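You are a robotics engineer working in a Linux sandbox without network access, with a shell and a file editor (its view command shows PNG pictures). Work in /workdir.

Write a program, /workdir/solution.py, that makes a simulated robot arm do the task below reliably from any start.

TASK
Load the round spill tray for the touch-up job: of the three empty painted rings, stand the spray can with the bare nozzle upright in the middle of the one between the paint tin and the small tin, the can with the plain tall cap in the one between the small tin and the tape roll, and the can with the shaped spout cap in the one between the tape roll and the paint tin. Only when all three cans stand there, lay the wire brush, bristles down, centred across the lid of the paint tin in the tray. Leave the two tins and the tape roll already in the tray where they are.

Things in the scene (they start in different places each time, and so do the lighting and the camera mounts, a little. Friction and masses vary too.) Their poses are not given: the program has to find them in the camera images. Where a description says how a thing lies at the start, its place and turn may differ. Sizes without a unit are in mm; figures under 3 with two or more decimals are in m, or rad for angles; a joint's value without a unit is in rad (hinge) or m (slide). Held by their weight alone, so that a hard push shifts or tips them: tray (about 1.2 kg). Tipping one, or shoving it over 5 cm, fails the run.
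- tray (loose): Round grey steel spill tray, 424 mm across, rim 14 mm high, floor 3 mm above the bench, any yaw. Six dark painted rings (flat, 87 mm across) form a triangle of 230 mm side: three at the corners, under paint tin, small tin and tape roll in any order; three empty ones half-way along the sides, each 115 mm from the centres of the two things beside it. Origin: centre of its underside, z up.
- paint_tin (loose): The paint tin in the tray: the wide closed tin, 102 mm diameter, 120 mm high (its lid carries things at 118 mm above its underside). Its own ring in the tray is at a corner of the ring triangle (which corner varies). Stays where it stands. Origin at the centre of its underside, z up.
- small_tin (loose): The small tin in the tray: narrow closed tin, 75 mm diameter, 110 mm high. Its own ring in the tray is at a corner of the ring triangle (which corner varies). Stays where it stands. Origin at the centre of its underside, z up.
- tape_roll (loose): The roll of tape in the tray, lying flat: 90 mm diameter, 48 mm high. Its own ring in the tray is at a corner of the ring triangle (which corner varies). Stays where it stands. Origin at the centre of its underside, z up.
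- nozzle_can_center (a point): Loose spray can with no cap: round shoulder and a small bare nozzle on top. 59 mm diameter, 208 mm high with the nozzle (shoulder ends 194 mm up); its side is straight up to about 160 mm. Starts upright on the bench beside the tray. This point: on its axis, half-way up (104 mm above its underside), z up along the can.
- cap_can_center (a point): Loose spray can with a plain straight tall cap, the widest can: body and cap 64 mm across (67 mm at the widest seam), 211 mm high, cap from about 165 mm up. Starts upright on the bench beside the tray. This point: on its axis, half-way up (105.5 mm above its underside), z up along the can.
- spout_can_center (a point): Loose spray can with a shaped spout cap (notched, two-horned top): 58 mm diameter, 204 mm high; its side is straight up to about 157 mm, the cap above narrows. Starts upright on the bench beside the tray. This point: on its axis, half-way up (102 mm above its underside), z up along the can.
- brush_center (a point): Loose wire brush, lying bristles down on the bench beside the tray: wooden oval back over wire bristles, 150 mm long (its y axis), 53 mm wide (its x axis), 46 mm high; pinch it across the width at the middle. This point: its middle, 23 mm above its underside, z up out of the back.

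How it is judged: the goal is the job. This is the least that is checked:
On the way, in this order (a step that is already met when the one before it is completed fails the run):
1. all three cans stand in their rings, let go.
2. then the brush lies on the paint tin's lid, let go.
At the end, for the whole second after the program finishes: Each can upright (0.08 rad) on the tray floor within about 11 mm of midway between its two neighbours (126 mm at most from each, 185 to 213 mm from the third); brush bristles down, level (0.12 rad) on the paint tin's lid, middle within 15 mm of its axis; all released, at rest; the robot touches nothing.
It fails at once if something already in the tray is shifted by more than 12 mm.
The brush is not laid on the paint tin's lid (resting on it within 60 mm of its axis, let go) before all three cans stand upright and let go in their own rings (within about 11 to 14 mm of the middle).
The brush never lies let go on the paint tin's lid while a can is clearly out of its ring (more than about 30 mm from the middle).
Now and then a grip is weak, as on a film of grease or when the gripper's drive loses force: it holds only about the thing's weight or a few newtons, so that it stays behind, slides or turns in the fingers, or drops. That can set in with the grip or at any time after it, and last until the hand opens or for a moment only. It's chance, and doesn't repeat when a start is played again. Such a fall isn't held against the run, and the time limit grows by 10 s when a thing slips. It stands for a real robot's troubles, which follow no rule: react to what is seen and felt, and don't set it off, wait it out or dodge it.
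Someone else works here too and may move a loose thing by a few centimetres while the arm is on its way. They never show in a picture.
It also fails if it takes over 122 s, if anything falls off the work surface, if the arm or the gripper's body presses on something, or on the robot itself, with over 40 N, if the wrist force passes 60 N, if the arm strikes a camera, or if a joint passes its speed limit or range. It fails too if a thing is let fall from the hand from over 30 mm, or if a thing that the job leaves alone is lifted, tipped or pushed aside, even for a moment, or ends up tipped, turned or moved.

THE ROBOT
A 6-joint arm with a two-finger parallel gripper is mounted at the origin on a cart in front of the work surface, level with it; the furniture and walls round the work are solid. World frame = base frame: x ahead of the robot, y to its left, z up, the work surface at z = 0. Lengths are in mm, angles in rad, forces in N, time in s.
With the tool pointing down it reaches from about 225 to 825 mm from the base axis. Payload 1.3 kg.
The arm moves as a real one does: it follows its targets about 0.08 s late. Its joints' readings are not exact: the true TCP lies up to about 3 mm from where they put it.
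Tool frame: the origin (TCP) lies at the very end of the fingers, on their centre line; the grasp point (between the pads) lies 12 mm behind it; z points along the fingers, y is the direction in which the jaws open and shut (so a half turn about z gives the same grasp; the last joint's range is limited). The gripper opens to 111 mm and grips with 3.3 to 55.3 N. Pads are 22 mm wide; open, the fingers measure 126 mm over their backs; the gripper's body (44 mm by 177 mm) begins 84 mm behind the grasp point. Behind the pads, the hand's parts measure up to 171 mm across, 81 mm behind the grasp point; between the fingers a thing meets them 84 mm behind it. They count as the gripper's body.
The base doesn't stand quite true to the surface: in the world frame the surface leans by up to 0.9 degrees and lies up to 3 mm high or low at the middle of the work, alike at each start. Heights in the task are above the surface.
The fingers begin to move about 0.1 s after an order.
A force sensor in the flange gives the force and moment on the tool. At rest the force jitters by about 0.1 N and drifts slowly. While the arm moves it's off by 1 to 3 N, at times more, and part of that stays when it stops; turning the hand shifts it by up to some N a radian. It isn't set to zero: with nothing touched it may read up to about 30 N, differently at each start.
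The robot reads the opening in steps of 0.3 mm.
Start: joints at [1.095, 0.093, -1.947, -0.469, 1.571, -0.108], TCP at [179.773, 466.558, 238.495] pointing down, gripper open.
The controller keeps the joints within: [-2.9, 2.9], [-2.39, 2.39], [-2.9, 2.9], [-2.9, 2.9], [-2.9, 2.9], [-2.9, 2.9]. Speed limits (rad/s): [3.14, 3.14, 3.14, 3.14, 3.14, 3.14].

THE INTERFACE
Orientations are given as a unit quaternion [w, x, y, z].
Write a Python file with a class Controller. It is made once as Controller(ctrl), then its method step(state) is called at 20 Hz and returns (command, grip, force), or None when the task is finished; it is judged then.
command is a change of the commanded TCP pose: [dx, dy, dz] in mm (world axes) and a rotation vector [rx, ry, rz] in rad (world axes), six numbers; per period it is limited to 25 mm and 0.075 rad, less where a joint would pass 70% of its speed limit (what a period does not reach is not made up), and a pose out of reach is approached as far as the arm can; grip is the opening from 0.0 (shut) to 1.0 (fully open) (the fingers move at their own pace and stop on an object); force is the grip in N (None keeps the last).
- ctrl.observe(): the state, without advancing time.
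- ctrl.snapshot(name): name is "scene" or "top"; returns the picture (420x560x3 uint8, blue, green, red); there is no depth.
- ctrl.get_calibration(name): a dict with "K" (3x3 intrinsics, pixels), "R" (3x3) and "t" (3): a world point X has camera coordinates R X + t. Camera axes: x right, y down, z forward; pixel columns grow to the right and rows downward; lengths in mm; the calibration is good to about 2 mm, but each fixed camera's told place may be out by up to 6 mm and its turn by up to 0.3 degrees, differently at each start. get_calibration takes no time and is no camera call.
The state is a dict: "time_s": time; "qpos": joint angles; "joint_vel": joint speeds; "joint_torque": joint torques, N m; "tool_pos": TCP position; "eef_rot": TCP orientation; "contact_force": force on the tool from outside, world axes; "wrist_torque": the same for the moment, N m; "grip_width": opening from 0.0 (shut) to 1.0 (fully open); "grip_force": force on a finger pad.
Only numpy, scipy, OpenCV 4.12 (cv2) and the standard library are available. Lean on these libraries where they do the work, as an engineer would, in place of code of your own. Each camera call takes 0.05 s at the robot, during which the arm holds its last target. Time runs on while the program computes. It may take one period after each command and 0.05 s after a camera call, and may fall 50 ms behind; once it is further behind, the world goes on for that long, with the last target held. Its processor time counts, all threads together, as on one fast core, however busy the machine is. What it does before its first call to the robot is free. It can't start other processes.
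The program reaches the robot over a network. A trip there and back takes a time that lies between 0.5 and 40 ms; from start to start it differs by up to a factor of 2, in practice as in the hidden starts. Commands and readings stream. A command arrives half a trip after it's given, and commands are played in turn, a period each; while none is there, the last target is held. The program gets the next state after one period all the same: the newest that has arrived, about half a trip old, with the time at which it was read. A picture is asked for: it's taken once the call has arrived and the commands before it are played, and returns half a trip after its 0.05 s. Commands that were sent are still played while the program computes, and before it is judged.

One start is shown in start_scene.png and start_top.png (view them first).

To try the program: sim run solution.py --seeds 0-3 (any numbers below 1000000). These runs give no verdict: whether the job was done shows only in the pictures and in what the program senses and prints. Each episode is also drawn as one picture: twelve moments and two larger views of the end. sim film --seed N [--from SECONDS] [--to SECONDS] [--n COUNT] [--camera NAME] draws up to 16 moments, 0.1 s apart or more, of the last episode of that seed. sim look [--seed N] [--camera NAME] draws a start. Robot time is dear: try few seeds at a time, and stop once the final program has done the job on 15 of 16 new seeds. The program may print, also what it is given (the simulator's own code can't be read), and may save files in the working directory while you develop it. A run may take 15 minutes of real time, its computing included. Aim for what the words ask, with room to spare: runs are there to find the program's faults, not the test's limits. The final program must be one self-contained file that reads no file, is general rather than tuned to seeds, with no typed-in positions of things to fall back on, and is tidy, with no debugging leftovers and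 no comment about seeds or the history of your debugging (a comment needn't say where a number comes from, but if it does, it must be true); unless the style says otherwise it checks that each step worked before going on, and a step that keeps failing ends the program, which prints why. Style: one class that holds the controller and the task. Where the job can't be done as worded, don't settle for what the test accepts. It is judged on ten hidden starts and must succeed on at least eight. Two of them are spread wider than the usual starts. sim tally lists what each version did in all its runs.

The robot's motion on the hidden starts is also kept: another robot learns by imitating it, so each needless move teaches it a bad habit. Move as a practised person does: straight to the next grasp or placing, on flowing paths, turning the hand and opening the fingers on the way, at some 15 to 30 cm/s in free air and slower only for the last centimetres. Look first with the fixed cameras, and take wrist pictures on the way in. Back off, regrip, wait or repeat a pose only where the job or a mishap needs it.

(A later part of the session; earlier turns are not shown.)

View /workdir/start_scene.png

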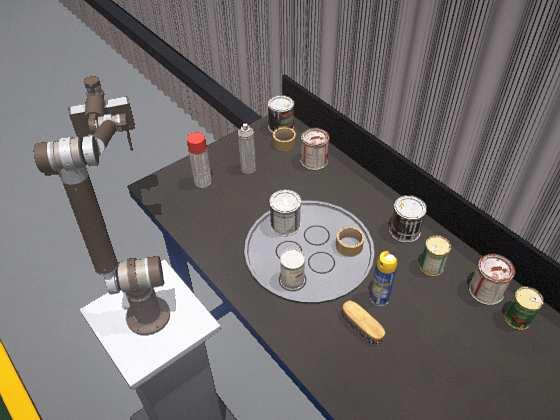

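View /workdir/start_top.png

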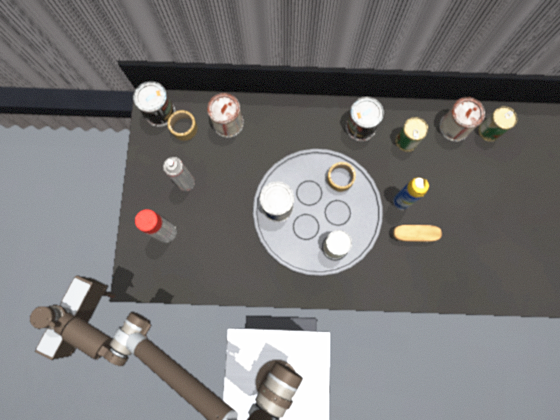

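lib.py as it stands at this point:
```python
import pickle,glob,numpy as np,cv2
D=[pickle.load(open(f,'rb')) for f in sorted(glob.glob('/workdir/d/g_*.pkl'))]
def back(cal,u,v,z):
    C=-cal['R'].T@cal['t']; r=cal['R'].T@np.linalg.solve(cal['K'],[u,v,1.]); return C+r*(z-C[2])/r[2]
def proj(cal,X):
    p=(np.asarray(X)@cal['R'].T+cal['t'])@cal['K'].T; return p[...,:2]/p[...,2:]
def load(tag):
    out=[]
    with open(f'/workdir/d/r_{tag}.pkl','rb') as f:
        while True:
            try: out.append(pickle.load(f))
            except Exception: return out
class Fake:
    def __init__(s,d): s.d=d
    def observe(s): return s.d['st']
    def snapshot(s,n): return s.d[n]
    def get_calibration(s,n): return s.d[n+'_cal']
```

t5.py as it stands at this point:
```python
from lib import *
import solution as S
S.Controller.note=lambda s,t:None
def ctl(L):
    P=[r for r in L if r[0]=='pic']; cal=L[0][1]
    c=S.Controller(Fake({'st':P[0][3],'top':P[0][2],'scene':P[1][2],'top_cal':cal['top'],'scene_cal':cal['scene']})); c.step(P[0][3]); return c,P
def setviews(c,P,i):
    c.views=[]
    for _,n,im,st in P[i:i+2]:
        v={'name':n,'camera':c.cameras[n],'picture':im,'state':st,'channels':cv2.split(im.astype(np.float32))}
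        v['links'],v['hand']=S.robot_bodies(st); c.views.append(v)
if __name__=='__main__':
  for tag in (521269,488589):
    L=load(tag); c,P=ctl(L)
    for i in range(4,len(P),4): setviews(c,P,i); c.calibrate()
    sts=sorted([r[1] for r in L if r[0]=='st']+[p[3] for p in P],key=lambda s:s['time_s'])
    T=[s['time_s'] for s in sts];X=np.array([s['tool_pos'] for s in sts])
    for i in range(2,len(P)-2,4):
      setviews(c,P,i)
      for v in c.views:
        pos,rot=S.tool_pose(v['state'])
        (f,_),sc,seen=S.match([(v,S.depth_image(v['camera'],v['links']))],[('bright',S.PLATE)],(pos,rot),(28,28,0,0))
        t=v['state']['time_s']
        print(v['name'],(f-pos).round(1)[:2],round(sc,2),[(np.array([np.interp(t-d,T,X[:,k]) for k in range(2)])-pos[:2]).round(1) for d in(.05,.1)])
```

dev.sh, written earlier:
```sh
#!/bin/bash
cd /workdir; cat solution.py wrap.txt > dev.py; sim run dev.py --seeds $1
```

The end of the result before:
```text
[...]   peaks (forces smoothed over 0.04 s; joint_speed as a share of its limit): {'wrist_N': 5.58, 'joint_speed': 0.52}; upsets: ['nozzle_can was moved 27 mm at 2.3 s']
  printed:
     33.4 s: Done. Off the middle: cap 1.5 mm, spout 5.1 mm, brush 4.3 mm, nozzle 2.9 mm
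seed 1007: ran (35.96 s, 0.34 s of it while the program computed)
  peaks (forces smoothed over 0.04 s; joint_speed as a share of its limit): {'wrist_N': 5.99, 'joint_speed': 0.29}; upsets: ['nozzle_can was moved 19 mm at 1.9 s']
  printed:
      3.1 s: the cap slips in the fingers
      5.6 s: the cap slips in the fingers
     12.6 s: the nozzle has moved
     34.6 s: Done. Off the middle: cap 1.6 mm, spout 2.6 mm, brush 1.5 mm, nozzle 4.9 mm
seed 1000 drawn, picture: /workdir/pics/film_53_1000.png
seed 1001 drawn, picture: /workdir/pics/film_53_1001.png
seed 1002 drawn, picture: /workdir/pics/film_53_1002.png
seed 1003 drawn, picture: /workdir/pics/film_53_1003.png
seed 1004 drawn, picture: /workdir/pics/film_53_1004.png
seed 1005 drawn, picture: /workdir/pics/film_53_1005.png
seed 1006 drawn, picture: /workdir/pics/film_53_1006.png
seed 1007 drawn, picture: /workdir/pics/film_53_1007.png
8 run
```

```bash
cd /workdir; cat > ends.py <<'E'
import cv2,glob,sys,numpy as np
T=[]
for s in range(int(sys.argv[1]),int(sys.argv[2])+1):
    im=cv2.imread(sorted(glob.glob(f'pics/film_*_{s}.png'))[-1])
    t=np.hstack([im[770:990,190:410],im[780:1000,800:1020]]); t=cv2.resize(t,None,fx=2,fy=2,interpolation=cv2.INTER_CUBIC); t=cv2.convertScaleAbs(t,alpha=1.4)
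    cv2.putText(t,str(s),(5,25),0,.8,(0,255,255),2); T.append(t)
cv2.imwrite('z1.png',np.vstack([np.hstack(T[i:i+2]) for i in range(0,len(T),2)]))
E
python3 ends.py 1000 1007; sim film --seed 1000 --from 9 --to 16.5 --n 16
```

View /workdir/z1.png

```text
picture: /workdir/pics/part_1_1000.png
```

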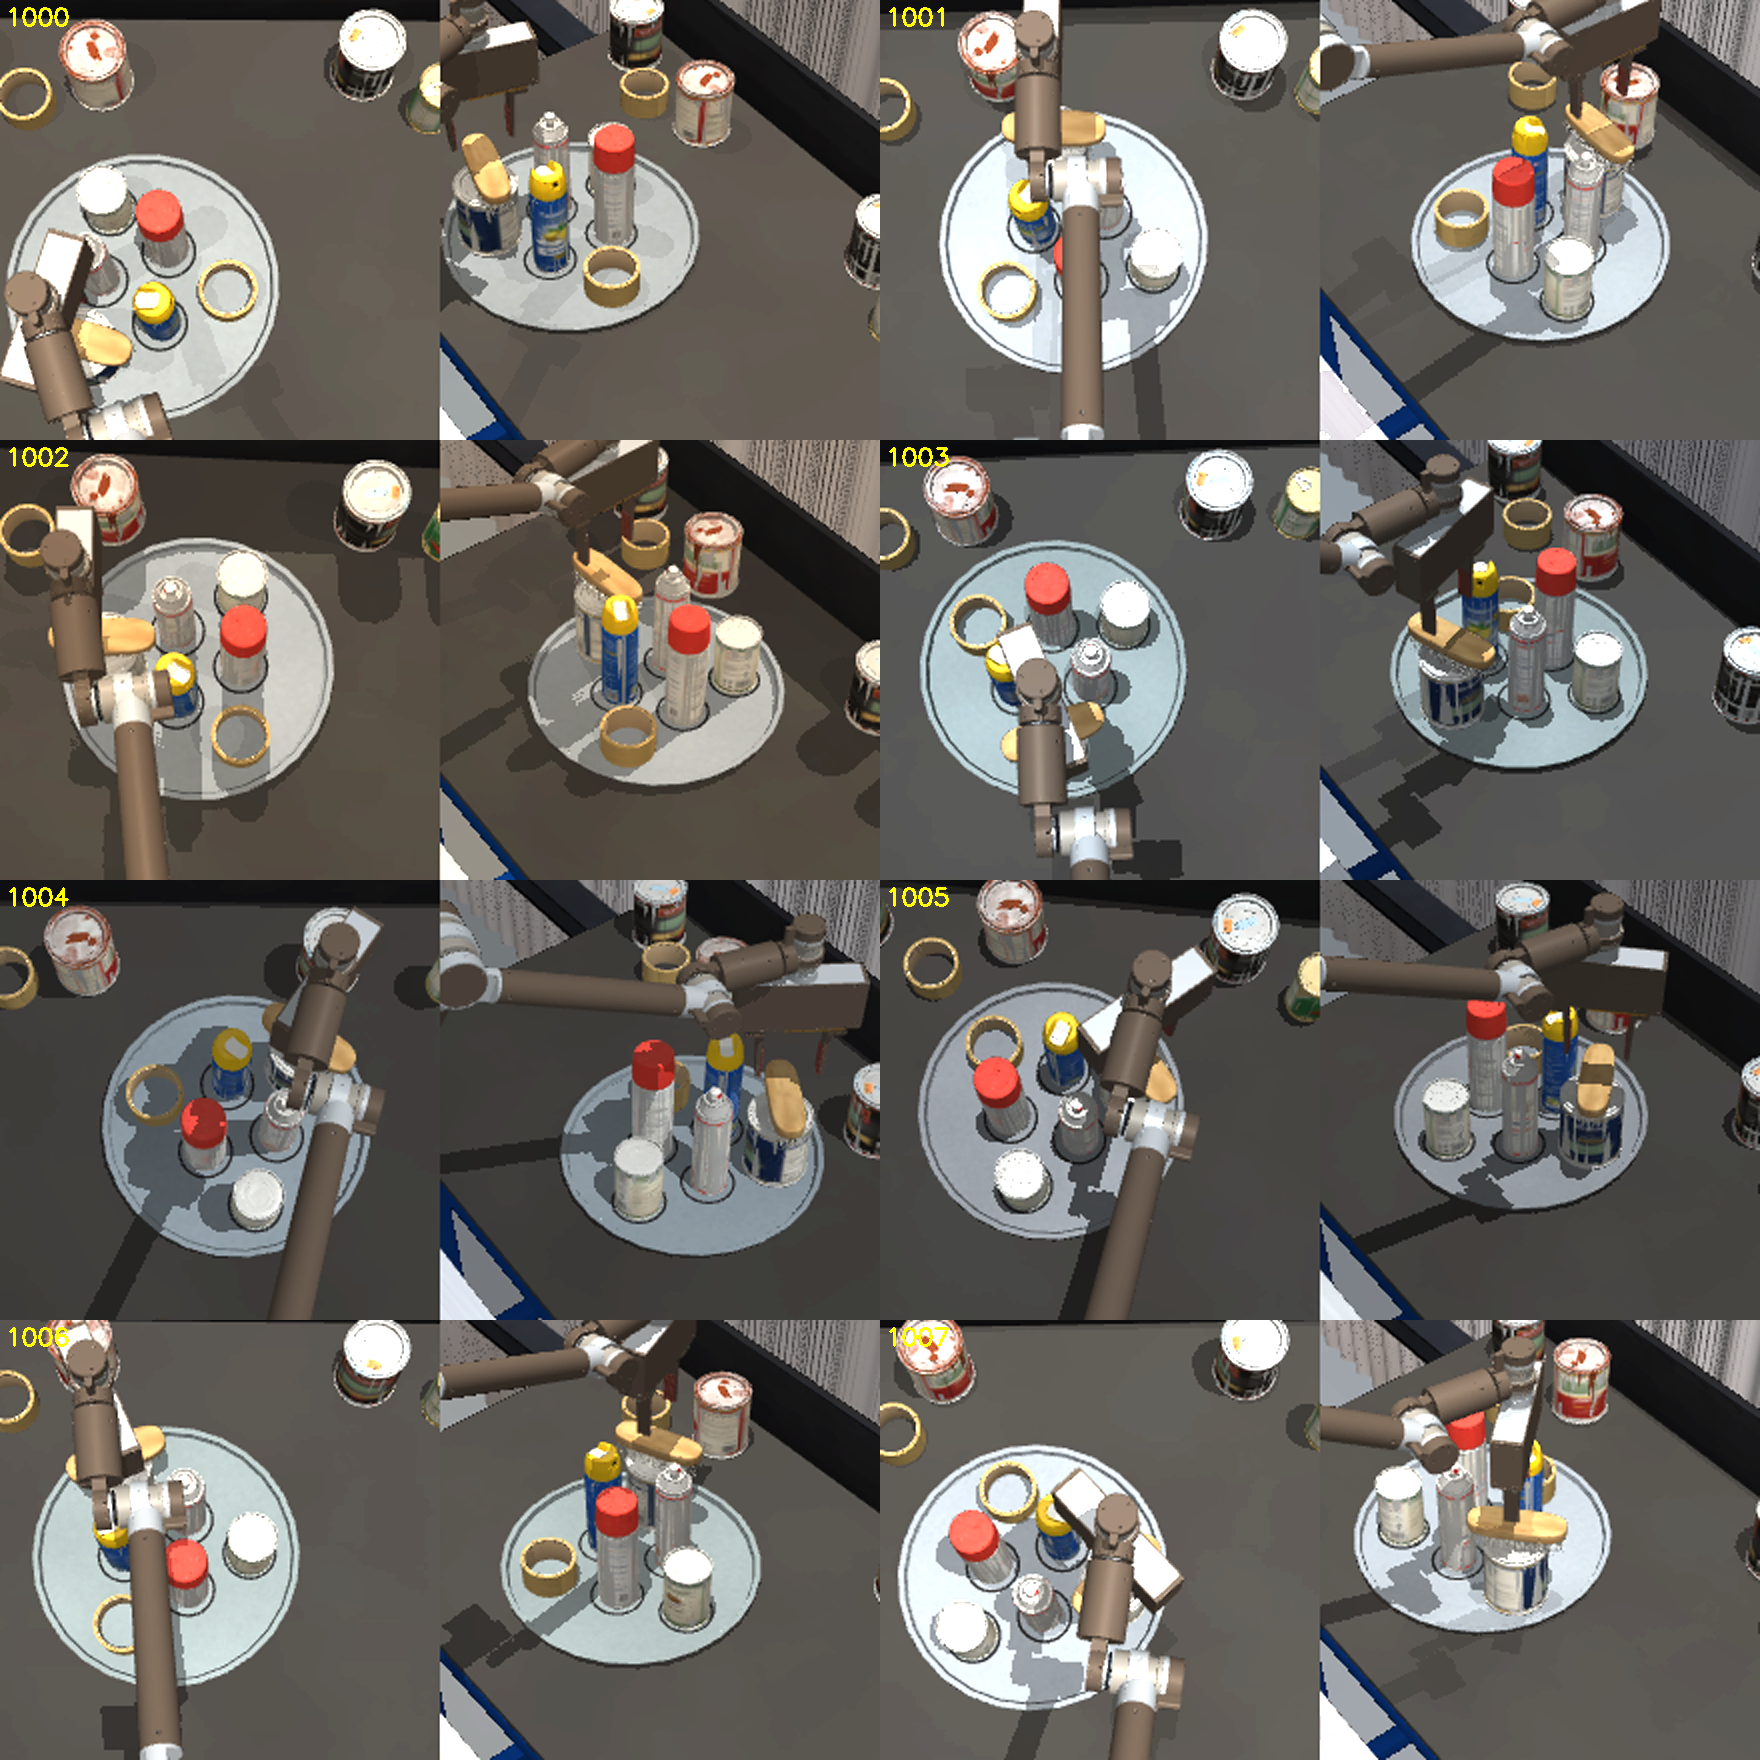

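```bash
cd /workdir; ./dev.sh 1000 | tee o.txt; T=$(awk '/ log /{print $2}' o.txt); python3 - <<E
from lib import *
L=load($T); R=[r for r in L if r[0]=='st']; F=np.array([r[1]['contact_force'] for r in R])
d=np.array([np.linalg.norm(F[i]-np.median(F[max(i-11,0):i+1],0)) for i in range(len(F))])
for i in np.argsort(-d)[:8]: print(round(R[i][1]['time_s'],2),d[i].round(1),R[i][1]['tool_pos'].round(),R[i][4])
print('slow ticks',[(round(r[1]['time_s'],1),int(r[5]*1000)) for r in R if r[5]>.05])
X=np.array([r[1]['tool_pos'] for r in R]);T=np.array([r[1]['time_s'] for r in R]);v=np.linalg.norm(np.diff(X,axis=0),axis=1)/np.diff(T)
im=np.full((800,1700,3),255,np.uint8)
for y,c in((v,(0,0,255)),(X[1:,2],(255,0,0)),(np.array([r[1]['grip_width']*111 for r in R])[1:],(0,150,0))): cv2.polylines(im,[np.c_[T[1:]*50,790-2*y].astype(np.int32)],False,c)
cv2.imwrite('z1.png',im)
E
```

View /workdir/z1.png

```text
seed 1000: ran (33.36 s, 0.23 s of it while the program computed)
  peaks (forces smoothed over 0.04 s; joint_speed as a share of its limit): {'wrist_N': 6.03, 'joint_speed': 0.23}; upsets: ['nozzle_can was moved 30 mm at 8.9 s']
  printed:
    log 526959
      9.7 s: the nozzle has moved
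     31.9 s: Done. Off the middle: cap 2.8 mm, spout 0.7 mm, brush 1.9 mm, nozzle 5.0 mm
seed 1000 drawn, picture: /workdir/pics/film_54_1000.png
1 run
3.49 6.3 [380. 449. 120.] spout
12.16 5.9 [ 581. -354.  128.] nozzle
15.72 5.9 [504. 193. 127.] None
12.21 5.7 [ 581. -354.  135.] nozzle
3.54 5.6 [378. 448. 125.] spout
3.59 5.6 [379. 449. 135.] spout
20.77 5.5 [ 394. -401.  128.] None
24.48 5.3 [551.  90. 130.] None
slow ticks [(0.0, 453), (1.5, 65), (2.5, 74), (30.4, 67), (31.9, 80)]
```

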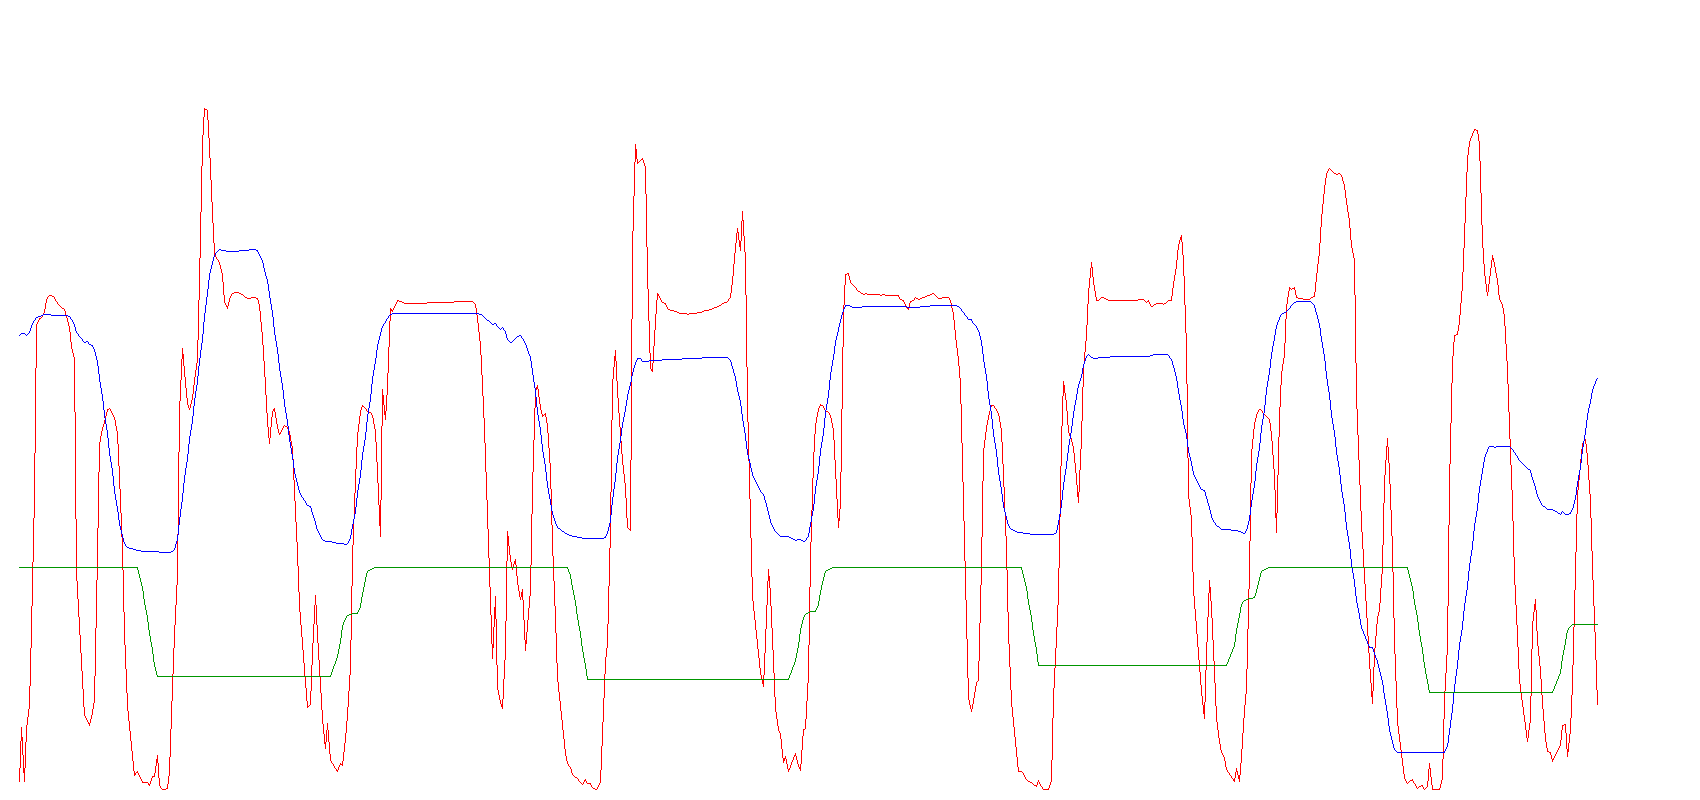

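```bash
cd /workdir; sim run solution.py --seeds 1008-1015 | grep -v drawn; python3 ends.py 1008 1015; sim tally | tail -5
```

View /workdir/z1.png

```text
seed 1008: ran (30.71 s, 0.55 s of it while the program computed)
  peaks (forces smoothed over 0.04 s; joint_speed as a share of its limit): {'wrist_N': 15.89, 'joint_speed': 0.4}; upsets: ['nozzle_can was moved 19 mm at 2.2 s']
  printed:
     29.0 s: the hand bumped into something
     29.3 s: Done. Off the middle: cap 1.5 mm, spout 6.1 mm, brush 6.0 mm, nozzle 1.0 mm
seed 1009: ran (32.47 s, 0.38 s of it while the program computed)
  peaks (forces smoothed over 0.04 s; joint_speed as a share of its limit): {'wrist_N': 5.29, 'joint_speed': 0.31}; upsets: ['nozzle_can was moved 32 mm at 1.4 s']
  printed:
      1.8 s: the nozzle has moved
     31.1 s: Done. Off the middle: cap 3.6 mm, spout 2.0 mm, brush 4.1 mm, nozzle 4.3 mm
seed 1010: ran (31.26 s, 0.31 s of it while the program computed)
  peaks (forces smoothed over 0.04 s; joint_speed as a share of its limit): {'wrist_N': 5.29, 'joint_speed': 0.26}
  printed:
     29.9 s: Done. Off the middle: cap 2.4 mm, spout 4.6 mm, brush 2.3 mm, nozzle 2.2 mm
seed 1011: ran (30.74 s, 0.38 s of it while the program computed)
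  peaks (forces smoothed over 0.04 s; joint_speed as a share of its limit): {'wrist_N': 4.77, 'joint_speed': 0.22}; upsets: ['nozzle_can was moved 32 mm at 9.6 s']
  printed:
     29.3 s: Done. Off the middle: cap 1.5 mm, spout 5.0 mm, brush 3.7 mm, nozzle 2.1 mm
seed 1012: ran (85.3 s, 1.82 s of it while the program computed)
  peaks (forces smoothed over 0.04 s; joint_speed as a share of its limit): {'wrist_N': 5.79, 'joint_speed': 0.4}
  printed:
     28.3 s: the brush can't be set down here
     34.5 s: the nozzle has moved
     37.1 s: poor grip on the nozzle: 0 mm, 0 N
     37.5 s: looking for: nozzle
     64.2 s: poor grip on the nozzle: 0 mm, 0 N
     64.6 s: looking for: nozzle
     83.9 s: Done. Off the middle: cap 1.6 mm, spout 4.3 mm, brush 2.6 mm, nozzle 1.6 mm
seed 1013: ran (30.02 s, 0.32 s of it while the program computed)
  peaks (forces smoothed over 0.04 s; joint_speed as a share of its limit): {'wrist_N': 4.74, 'joint_speed': 0.23}; upsets: ['nozzle_can was moved 30 mm at 8.7 s']
  printed:
     28.6 s: Done. Off the middle: cap 2.3 mm, spout 2.1 mm, brush 2.0 mm, nozzle 2.9 mm
seed 1014: ran (31.7 s, 0.33 s of it while the program computed)
  peaks (forces smoothed over 0.04 s; joint_speed as a share of its limit): {'wrist_N': 17.66, 'joint_speed': 0.24}
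  printed:
      7.5 s: the hand bumped into something
     30.3 s: Done. Off the middle: cap 1.2 mm, spout 4.9 mm, brush 3.5 mm, nozzle 6.6 mm
seed 1015: ran (32.31 s, 0.25 s of it while the program computed)
  peaks (forces smoothed over 0.04 s; joint_speed as a share of its limit): {'wrist_N': 5.35, 'joint_speed': 0.32}; upsets: ['nozzle_can was moved 29 mm at 9.4 s']
  printed:
      9.5 s: the nozzle has moved
     30.9 s: Done. Off the middle: cap 2.6 mm, spout 2.4 mm, brush 2.8 mm, nozzle 1.7 mm
8 run
version 10, dev.py: 2 runs, on seeds 9-10; peak wrist force 12 N, highest fall 22 mm, largest shift of a thing to be left alone 4 mm
version 11, dev.py: 1 runs, on seeds 10; peak wrist force 5 N, highest fall 21 mm, largest shift of a thing to be left alone 8 mm
version 12, dev.py: 1 runs, on seeds 0; peak wrist force 12 N, highest fall 9 mm, largest shift of a thing to be left alone 0 mm
version 13, solution.py as it stands: 16 runs, on seeds 1000-1015; peak wrist force 18 N, highest fall 0 mm, largest shift of a thing to be left alone 0 mm
version 14, dev.py: 1 runs, on seeds 1000; peak wrist force 6 N, highest fall 0 mm, largest shift of a thing to be left alone 0 mm
```

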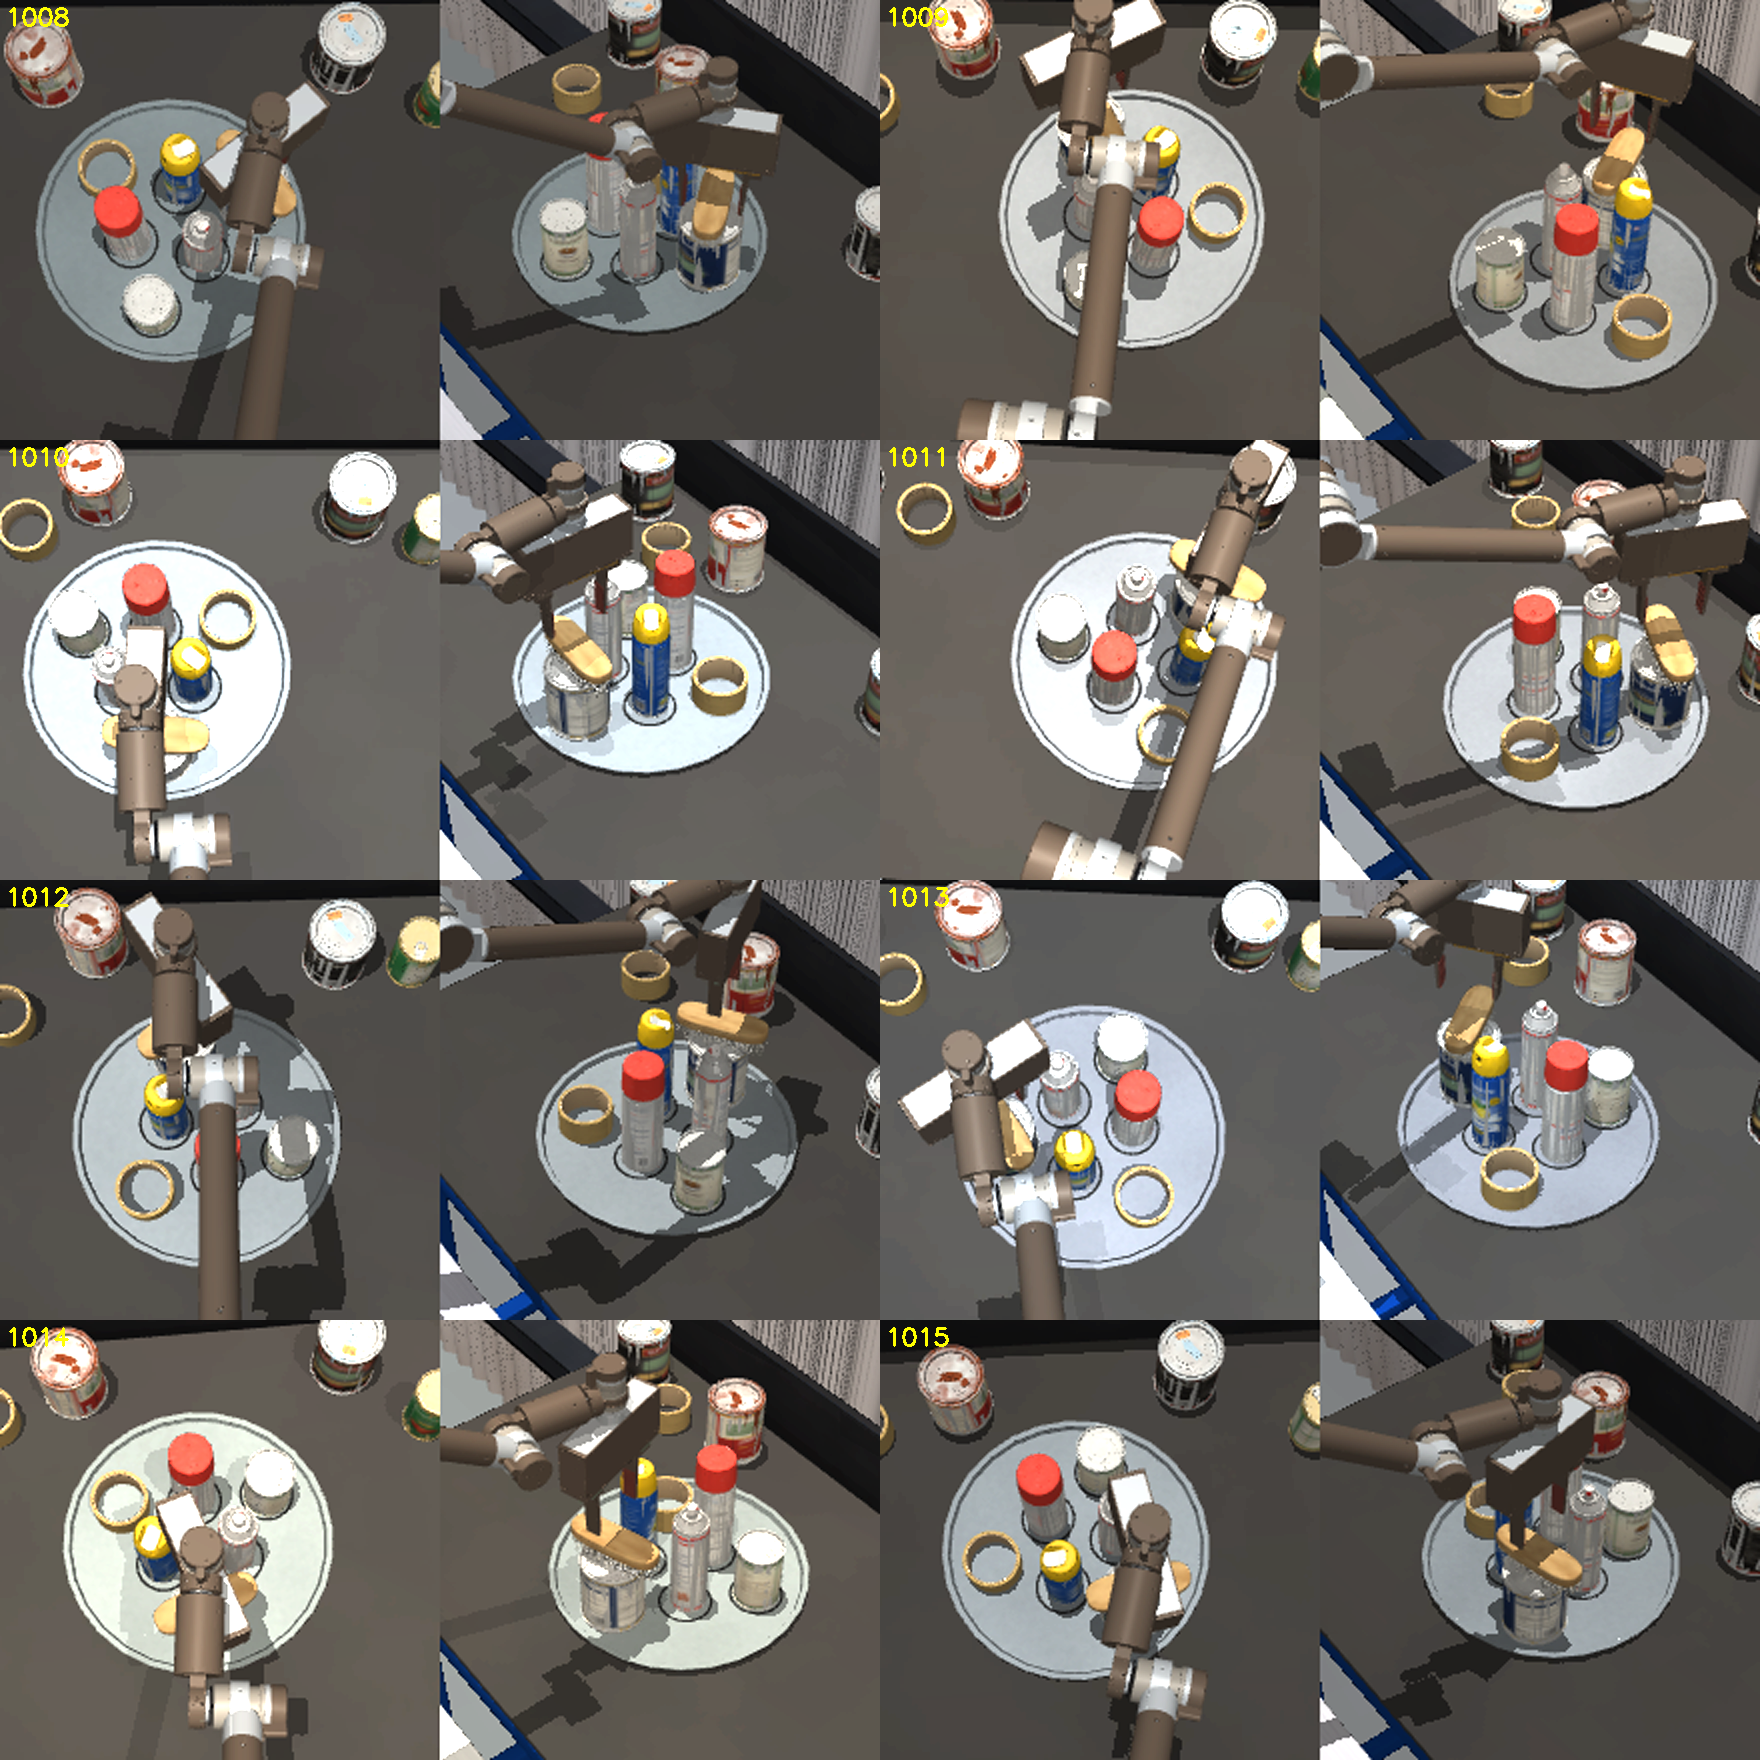

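```bash
cd /workdir; cat > wrap2.txt <<'E'

_B3=Controller
class Controller(_B3):
    def track(s,name,reach=64):
        _pk.dump(('track',name,dict(s.poses),{k:v.copy() for k,v in s.cameras.items()},s.held,s.state['time_s'],dict(s.corner)),s._f)
        return super().track(name,reach)
E
sed -i 's/wrap.txt >/wrap.txt wrap2.txt >/' dev.sh; ./dev.sh 1008,1012,1014 | grep -v drawn
```

```text
seed 1008: ran (30.87 s, 0.41 s of it while the program computed)
  peaks (forces smoothed over 0.04 s; joint_speed as a share of its limit): {'wrist_N': 6.19, 'joint_speed': 0.4}; upsets: ['nozzle_can was moved 19 mm at 2.0 s']
  printed:
    log 515883
     29.4 s: Done. Off the middle: cap 7.2 mm, spout 5.3 mm, brush 1.8 mm, nozzle 1.2 mm
seed 1012: stopped at 105.42 s: the program stopped with an error, or used up its computing time (105.42 s, 1.75 s of it while the program computed)
  peaks (forces smoothed over 0.04 s; joint_speed as a share of its limit): {'wrist_N': 14.48, 'joint_speed': 0.42}
  printed:
    Traceback (most recent call last):
      File "/workdir/dev.py", line 1120, in step
        t=_tm.process_time(); r=super().step(st)
                                ~~~~~~~~~~~~^^^^
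      File "/workdir/dev.py", line 471, in step
        next(self.task)
        ~~~~^^^^^^^^^^^
      File "/workdir/dev.py", line 504, in run
        elif (yield from self.pick(name, homeward)):
              ^^^^^^^^^^^^^^^^^^^^^^^^^^^^^^^^^^^^
      File "/workdir/dev.py", line 579, in pick
        self.look()
        ~~~~~~~~~^^
      File "/workdir/dev.py", line 980, in look
        "picture": self.ctrl.snapshot(name)} for name, camera in self.cameras.items()]
                   ~~~~~~~~~~~~~~~~~~^^^^^^
      File "/workdir/dev.py", line 1111, in snapshot
        im=s.c.snapshot(n); _pk.dump(('pic',n,im,s.c.observe()),s.f); return im
                            ~~~~~~~~^^^^^^^^^^^^^^^^^^^^^^^^^^^^^^^^
    OSError: [Errno 27] File too large
    log 537660
      3.7 s: the spout slips in the fingers
     30.9 s: the brush can't be set down here
     37.5 s: the nozzle has moved
     42.9 s: the hand bumped into something
     46.2 s: looking for: cap, spout
     52.1 s: standing the fallen cap can up
     65.7 s: standing the fallen spout can up
     98.2 s: the brush can't be set down here
    103.8 s: the nozzle has moved
seed 1014: ran (31.17 s, 0.35 s of it while the program computed)
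  peaks (forces smoothed over 0.04 s; joint_speed as a share of its limit): {'wrist_N': 5.59, 'joint_speed': 0.24}
  printed:
    log 516249
     29.7 s: Done. Off the middle: cap 1.3 mm, spout 3.2 mm, brush 3.1 mm, nozzle 6.7 mm
3 run
```

```bash
cd /workdir; cat > t9.py <<'E'
from t5 import *
import sys
def each(tag,tmax=33):
    L=load(tag); c,_=ctl(L); P=[]
    for r in L:
        if r[0]=='pic': P.append(r)
        if r[0]=='track' and r[5]<tmax:
            c.poses,c.cameras,c.held=dict(r[2]),r[3],r[4]; setviews(c,P,len(P)-2)
            for v in c.views:
                t=v['state']['time_s']-.05
                prev=[x[1] for x in L if x[0]=='st']+[p[3] for p in P]
                v['state']=min(prev,key=lambda s:abs(s['time_s']-t)); v['links'],v['hand']=S.robot_bodies(v['state'])
            yield c,r[1],r[5]
if __name__=='__main__':
  ims=[]
  for tag in (537660,515883,516249):
    for c,name,t in each(tag):
        if name not in S.CANS: continue
        si=c.sights(name); old=c.poses[name]; sh=S.SHAPES[name]
        l=S.best_of(si,sh,old,(6,6,0,0),(2,2,1,1)); g=S.best_of(si,sh,old,(64,64,0,0),(4.5,4.5,1,.2)); w=S.match(si,sh,g[0],(4,4,0,0))
        per=[S.match([s],sh,old,(8,8,0,0)) for s in si]
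        print(tag,'%.1f'%t,name,'miss %.0f'%c.miss(name),'local',(l[0][0]-old[0])[:2].round(),'%.2f %.2f'%l[1:],'wide',(w[0][0]-old[0])[:2].round(),'%.2f %.2f'%w[1:],['%s %.2f %.2f'%((p[0][0]-old[0])[:2].round(),p[1],p[2]) for p in per])
        if tag==537660 and name=='nozzle' and t>20:
            row=[]
            for v in c.views:
                im=cv2.resize(v['picture'],None,fx=4,fy=4,interpolation=cv2.INTER_CUBIC)
                for pose,col in((old,(0,255,0)),(w[0],(255,0,255))):
                    for u in S.project(v['camera'],S.outline(v['camera'],pose[0]+sh[-1][1])[0]): cv2.circle(im,(u*4+1.5).round().astype(int),1,col,-1)
                u,vv=(S.project(v['camera'],old[0]+[0,0,100])*4).astype(int); row.append(im[vv-200:vv+200,u-200:u+200])
            ims.append(np.vstack(row))
  cv2.imwrite('z1.png',np.hstack(ims))
E
python3 t9.py
```

View /workdir/z1.png

```text
537660 1.9 spout miss 308 local [0. 0.] 0.44 0.83 wide [ 0. -0.] 0.44 0.83 ['[1. 1.] 0.41 0.61', '[-0. -0.] 0.47 1.00']
537660 2.1 cap miss 367 local [-0. -0.] 0.63 1.00 wide [-0.  0.] 0.63 1.00 ['[0. 1.] 0.63 1.00', '[-1. -1.] 0.63 1.00']
537660 2.2 nozzle miss 322 local [-0. -0.] 0.53 1.00 wide [-0. -0.] 0.53 1.00 ['[ 0. -1.] 0.53 1.00', '[-1. -1.] 0.54 1.00']
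537660 2.9 spout miss 308 local [-0.  0.] 0.41 0.56 wide [-0.  1.] 0.42 0.55 ['[2. 1.] 0.36 0.34', '[-1. -0.] 0.45 0.73']
537660 4.7 spout miss 309 local [3. 4.] 0.42 0.48 wide [4. 5.] 0.42 0.47 ['[4. 5.] 0.38 0.25', '[3. 4.] 0.43 0.67']
537660 5.3 spout miss 311 local [0. 0.] 0.42 0.55 wide [0. 0.] 0.42 0.55 ['[1. 0.] 0.36 0.32', '[ 0. -0.] 0.44 0.74']
537660 10.8 nozzle miss 320 local [1. 3.] 0.46 0.65 wide [1. 2.] 0.47 0.65 ['[3. 2.] 0.37 0.27', '[0. 3.] 0.50 1.00']
537660 10.9 cap miss 369 local [2. 2.] 0.63 1.00 wide [1. 1.] 0.62 1.00 ['[3. 2.] 0.64 1.00', '[0. 0.] 0.63 1.00']
537660 11.0 spout miss 1 local [ 3. -2.] 0.40 1.00 wide [ 3. -2.] 0.41 1.00 ['[ 4. -4.] 0.37 1.00', '[ 3. -1.] 0.46 1.00']
537660 11.8 nozzle miss 322 local [-1. -1.] 0.37 0.49 wide [-1. -1.] 0.37 0.49 ['[ 4. -0.] 0.30 0.21', '[-0. -0.] 0.39 0.73']
537660 18.9 cap miss 367 local [-0.  0.] 0.56 0.72 wide [-0.  0.] 0.56 0.72 ['[2. 1.] 0.51 0.41', '[-2. -1.] 0.59 1.00']
537660 19.1 spout miss 3 local [-0. -0.] 0.41 0.82 wide [-0. -0.] 0.41 0.82 ['[ 0. -2.] 0.39 1.00', '[-1.  2.] 0.47 0.68']
537660 19.2 nozzle miss 0 local [ 2. -1.] 0.29 0.72 wide [ 2. -0.] 0.29 0.72 ['[ 3. -1.] 0.38 1.00', '[1. 1.] 0.18 0.51']
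537660 19.9 cap miss 367 local [ 1. -0.] 0.49 0.46 wide [ 1. -0.] 0.49 0.46 ['[ 3. -1.] 0.45 0.32', '[-0. -1.] 0.53 0.63']
537660 26.3 cap miss 0 local [2. 0.] 0.56 0.76 wide [2. 0.] 0.56 0.76 ['[3. 1.] 0.58 1.00', '[ 1. -0.] 0.51 0.57']
537660 26.3 spout miss 3 local [0. 0.] 0.41 0.77 wide [ 0. -0.] 0.41 0.77 ['[ 1. -1.] 0.38 1.00', '[1. 3.] 0.48 0.61']
537660 26.4 nozzle miss 1 local [-0.  1.] 0.29 0.83 wide [-1.  0.] 0.30 0.84 ['[ 1. -1.] 0.38 1.00', '[1. 4.] 0.23 0.72']
537660 30.3 spout miss 4 local [-0.  0.] 0.41 0.61 wide [0. 1.] 0.41 0.62 ['[ 0. -2.] 0.38 0.55', '[2. 4.] 0.47 0.69']
537660 30.4 cap miss 1 local [-0.  1.] 0.52 0.63 wide [0. 1.] 0.53 0.61 ['[1. 2.] 0.43 0.15', '[-0.  0.] 0.55 1.00']
537660 30.4 nozzle miss 1 local [-2. -1.] 0.21 0.54 wide [-0. 52.] 0.25 0.47 ['[ 0. -2.] 0.26 0.22', '[-2. -1.] 0.20 0.83']
515883 2.0 spout miss 438 local [-0. -2.] 0.43 0.60 wide [-1. -3.] 0.43 0.61 ['[-1. -1.] 0.35 0.34', '[ 0. -2.] 0.47 0.84']
515883 2.2 cap miss 442 local [-0.  0.] 0.57 1.00 wide [-0.  0.] 0.57 1.00 ['[2. 2.] 0.63 1.00', '[-4. -4.] 0.65 1.00']
515883 2.3 nozzle miss 300 local [0. 1.] 0.30 1.00 wide [15. -9.] 0.33 1.00 ['[-0.  1.] 0.62 1.00', '[ 11. -11.] 0.47 1.00']
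515883 3.0 spout miss 437 local [-0.  0.] 0.43 0.51 wide [1. 1.] 0.43 0.51 ['[1. 1.] 0.38 0.26', '[0. 1.] 0.46 0.75']
515883 9.6 cap miss 443 local [-2.  0.] 0.58 0.60 wide [-3.  0.] 0.58 0.60 ['[4. 5.] 0.41 0.16', '[-4. -1.] 0.63 1.00']
515883 9.8 spout miss 1 local [ 2. -4.] 0.38 0.64 wide [ 2. -4.] 0.38 0.64 ['[ 3. -5.] 0.38 1.00', '[ 1. -3.] 0.42 0.37']
515883 9.9 nozzle miss 287 local [0. 1.] 0.56 0.65 wide [0. 1.] 0.57 0.67 ['[0. 1.] 0.60 1.00', '[-0.  1.] 0.48 0.35']
515883 10.6 cap miss 442 local [2. 0.] 0.55 0.38 wide [3. 1.] 0.55 0.42 ['[1. 6.] 0.46 0.29', '[ 2. -0.] 0.61 0.67']
515883 16.8 nozzle miss 287 local [ 1. -0.] 0.54 0.76 wide [ 0. -1.] 0.54 0.76 ['[ 0. -1.] 0.51 0.51', '[ 0. -1.] 0.56 1.00']
515883 17.0 cap miss 0 local [2. 6.] 0.57 0.97 wide [3. 6.] 0.57 0.97 ['[3. 7.] 0.55 1.00', '[2. 6.] 0.59 0.94']
515883 17.0 spout miss 5 local [ 1. -0.] 0.40 0.90 wide [ 0. -0.] 0.40 0.90 ['[ 2. -1.] 0.38 1.00', '[0. 0.] 0.43 0.82']
515883 17.8 nozzle miss 287 local [0. 0.] 0.48 0.47 wide [0. 0.] 0.48 0.47 ['[ 1. -1.] 0.41 0.26', '[0. 0.] 0.52 0.66']
515883 24.7 cap miss 8 local [-0. -1.] 0.58 0.86 wide [ 0. -0.] 0.58 0.86 ['[ 0. -0.] 0.55 1.00', '[-0. -1.] 0.62 0.75']
515883 24.8 spout miss 5 local [ 0. -0.] 0.39 0.88 wide [ 0. -0.] 0.39 0.88 ['[ 1. -1.] 0.38 1.00', '[-1.  1.] 0.43 0.70']
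515883 24.8 nozzle miss 1 local [1. 1.] 0.38 0.88 wide [1. 0.] 0.37 0.88 ['[ 2. -0.] 0.44 1.00', '[2. 2.] 0.32 0.77']
515883 28.0 spout miss 5 local [ 1. -1.] 0.33 0.50 wide [ 1. -0.] 0.34 0.50 ['[ 1. -0.] 0.35 0.81', '[1. 0.] 0.33 0.18']
515883 28.1 cap miss 7 local [0. 0.] 0.50 0.58 wide [ 0. -0.] 0.50 0.58 ['[1. 0.] 0.55 1.00', '[-0. -0.] 0.38 0.23']
515883 28.1 nozzle miss 1 local [1. 0.] 0.33 0.80 wide [ 0. -0.] 0.33 0.80 ['[ 0. -1.] 0.42 0.72', '[1. 2.] 0.27 0.83']
515883 29.4 cap miss 7 local [-0. -0.] 0.52 0.68 wide [ 0. -0.] 0.52 0.68 ['[ 0. -0.] 0.55 1.00', '[-0. -0.] 0.48 0.40']
515883 29.4 spout miss 6 local [-1.  0.] 0.35 0.64 wide [-0.  1.] 0.35 0.62 ['[ 0. -0.] 0.37 0.79', '[1. 9.] 0.36 0.34']
515883 29.4 nozzle miss 2 local [-1. -0.] 0.33 0.91 wide [-0.  0.] 0.33 0.91 ['[-1. -1.] 0.43 0.79', '[0. 1.] 0.27 1.00']
516249 2.2 nozzle miss 369 local [-0. -0.] 0.44 0.72 wide [-0. -0.] 0.44 0.72 ['[0. 1.] 0.42 0.41', '[-2. -2.] 0.47 1.00']
516249 2.5 cap miss 321 local [0. 0.] 0.60 1.00 wide [0. 0.] 0.60 1.00 ['[ 1. -0.] 0.58 1.00', '[-1. -0.] 0.61 1.00']
516249 2.5 spout miss 391 local [-0.  0.] 0.48 0.79 wide [0. 1.] 0.48 0.80 ['[0. 1.] 0.46 0.58', '[-2. -3.] 0.50 1.00']
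516249 3.2 nozzle miss 369 local [-0. -0.] 0.40 0.53 wide [-0. -0.] 0.40 0.53 ['[-1.  1.] 0.35 0.30', '[-1. -2.] 0.43 0.75']
516249 9.0 cap miss 321 local [2. 1.] 0.56 0.68 wide [2. 1.] 0.56 0.68 ['[1. 4.] 0.44 0.32', '[1. 0.] 0.61 1.00']
516249 9.2 spout miss 391 local [0. 2.] 0.45 0.60 wide [0. 2.] 0.45 0.60 ['[-0.  2.] 0.48 1.00', '[4. 4.] 0.37 0.22']
516249 9.3 nozzle miss 1 local [5. 5.] 0.35 0.73 wide [5. 5.] 0.35 0.73 ['[5. 5.] 0.34 1.00', '[5. 5.] 0.39 0.50']
516249 10.0 cap miss 321 local [1. 1.] 0.50 0.45 wide [1. 2.] 0.50 0.45 ['[ 5. -0.] 0.37 0.21', '[-0.  0.] 0.55 0.67']
516249 16.9 spout miss 391 local [ 0. -0.] 0.45 0.70 wide [0. 1.] 0.45 0.70 ['[-1.  1.] 0.37 0.38', '[ 0. -2.] 0.49 1.00']
516249 17.1 cap miss 1 local [1. 1.] 0.55 0.90 wide [1. 1.] 0.55 0.90 ['[2. 2.] 0.57 1.00', '[ 0. -0.] 0.55 0.81']
516249 17.2 nozzle miss 6 local [-0.  1.] 0.37 1.00 wide [-0.  2.] 0.37 1.00 ['[1. 1.] 0.36 1.00', '[-0.  2.] 0.38 1.00']
516249 17.9 spout miss 390 local [-0. -2.] 0.44 0.50 wide [-1. -1.] 0.44 0.50 ['[-0.  2.] 0.36 0.21', '[-0. -2.] 0.48 0.76']
516249 24.9 cap miss 1 local [0. 0.] 0.55 0.90 wide [0. 0.] 0.55 0.90 ['[0. 1.] 0.57 1.00', '[-1. -1.] 0.55 0.81']
516249 24.9 spout miss 0 local [2. 4.] 0.44 0.89 wide [2. 4.] 0.43 0.89 ['[3. 2.] 0.42 1.00', '[4. 8.] 0.47 0.81']
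516249 24.9 nozzle miss 6 local [0. 1.] 0.35 0.89 wide [0. 0.] 0.35 0.89 ['[ 1. -0.] 0.36 1.00', '[0. 1.] 0.36 0.81']
516249 28.3 spout miss 4 local [-0. -1.] 0.35 0.44 wide [ 0. -1.] 0.35 0.44 ['[-0. -2.] 0.38 0.54', '[-3.  0.] 0.33 0.27']
516249 28.4 cap miss 1 local [-0.  0.] 0.55 0.86 wide [-0.  0.] 0.55 0.86 ['[0. 1.] 0.57 0.91', '[-1. -2.] 0.54 0.81']
516249 28.4 nozzle miss 7 local [-0.  0.] 0.33 0.90 wide [-0.  0.] 0.33 0.90 ['[ 0. -0.] 0.33 0.78', '[-0.  0.] 0.34 1.00']
516249 29.7 cap miss 1 local [-0.  0.] 0.55 0.84 wide [-0.  0.] 0.55 0.84 ['[0. 1.] 0.58 0.86', '[-1. -2.] 0.54 0.81']
516249 29.7 spout miss 3 local [-0. -0.] 0.38 0.48 wide [-1. -1.] 0.38 0.48 ['[ 1. -2.] 0.38 0.54', '[-1. -0.] 0.40 0.43']
516249 29.7 nozzle miss 7 local [-0.  1.] 0.33 0.85 wide [-0.  0.] 0.33 0.85 ['[0. 0.] 0.31 0.67', '[-0.  0.] 0.34 1.00']
```

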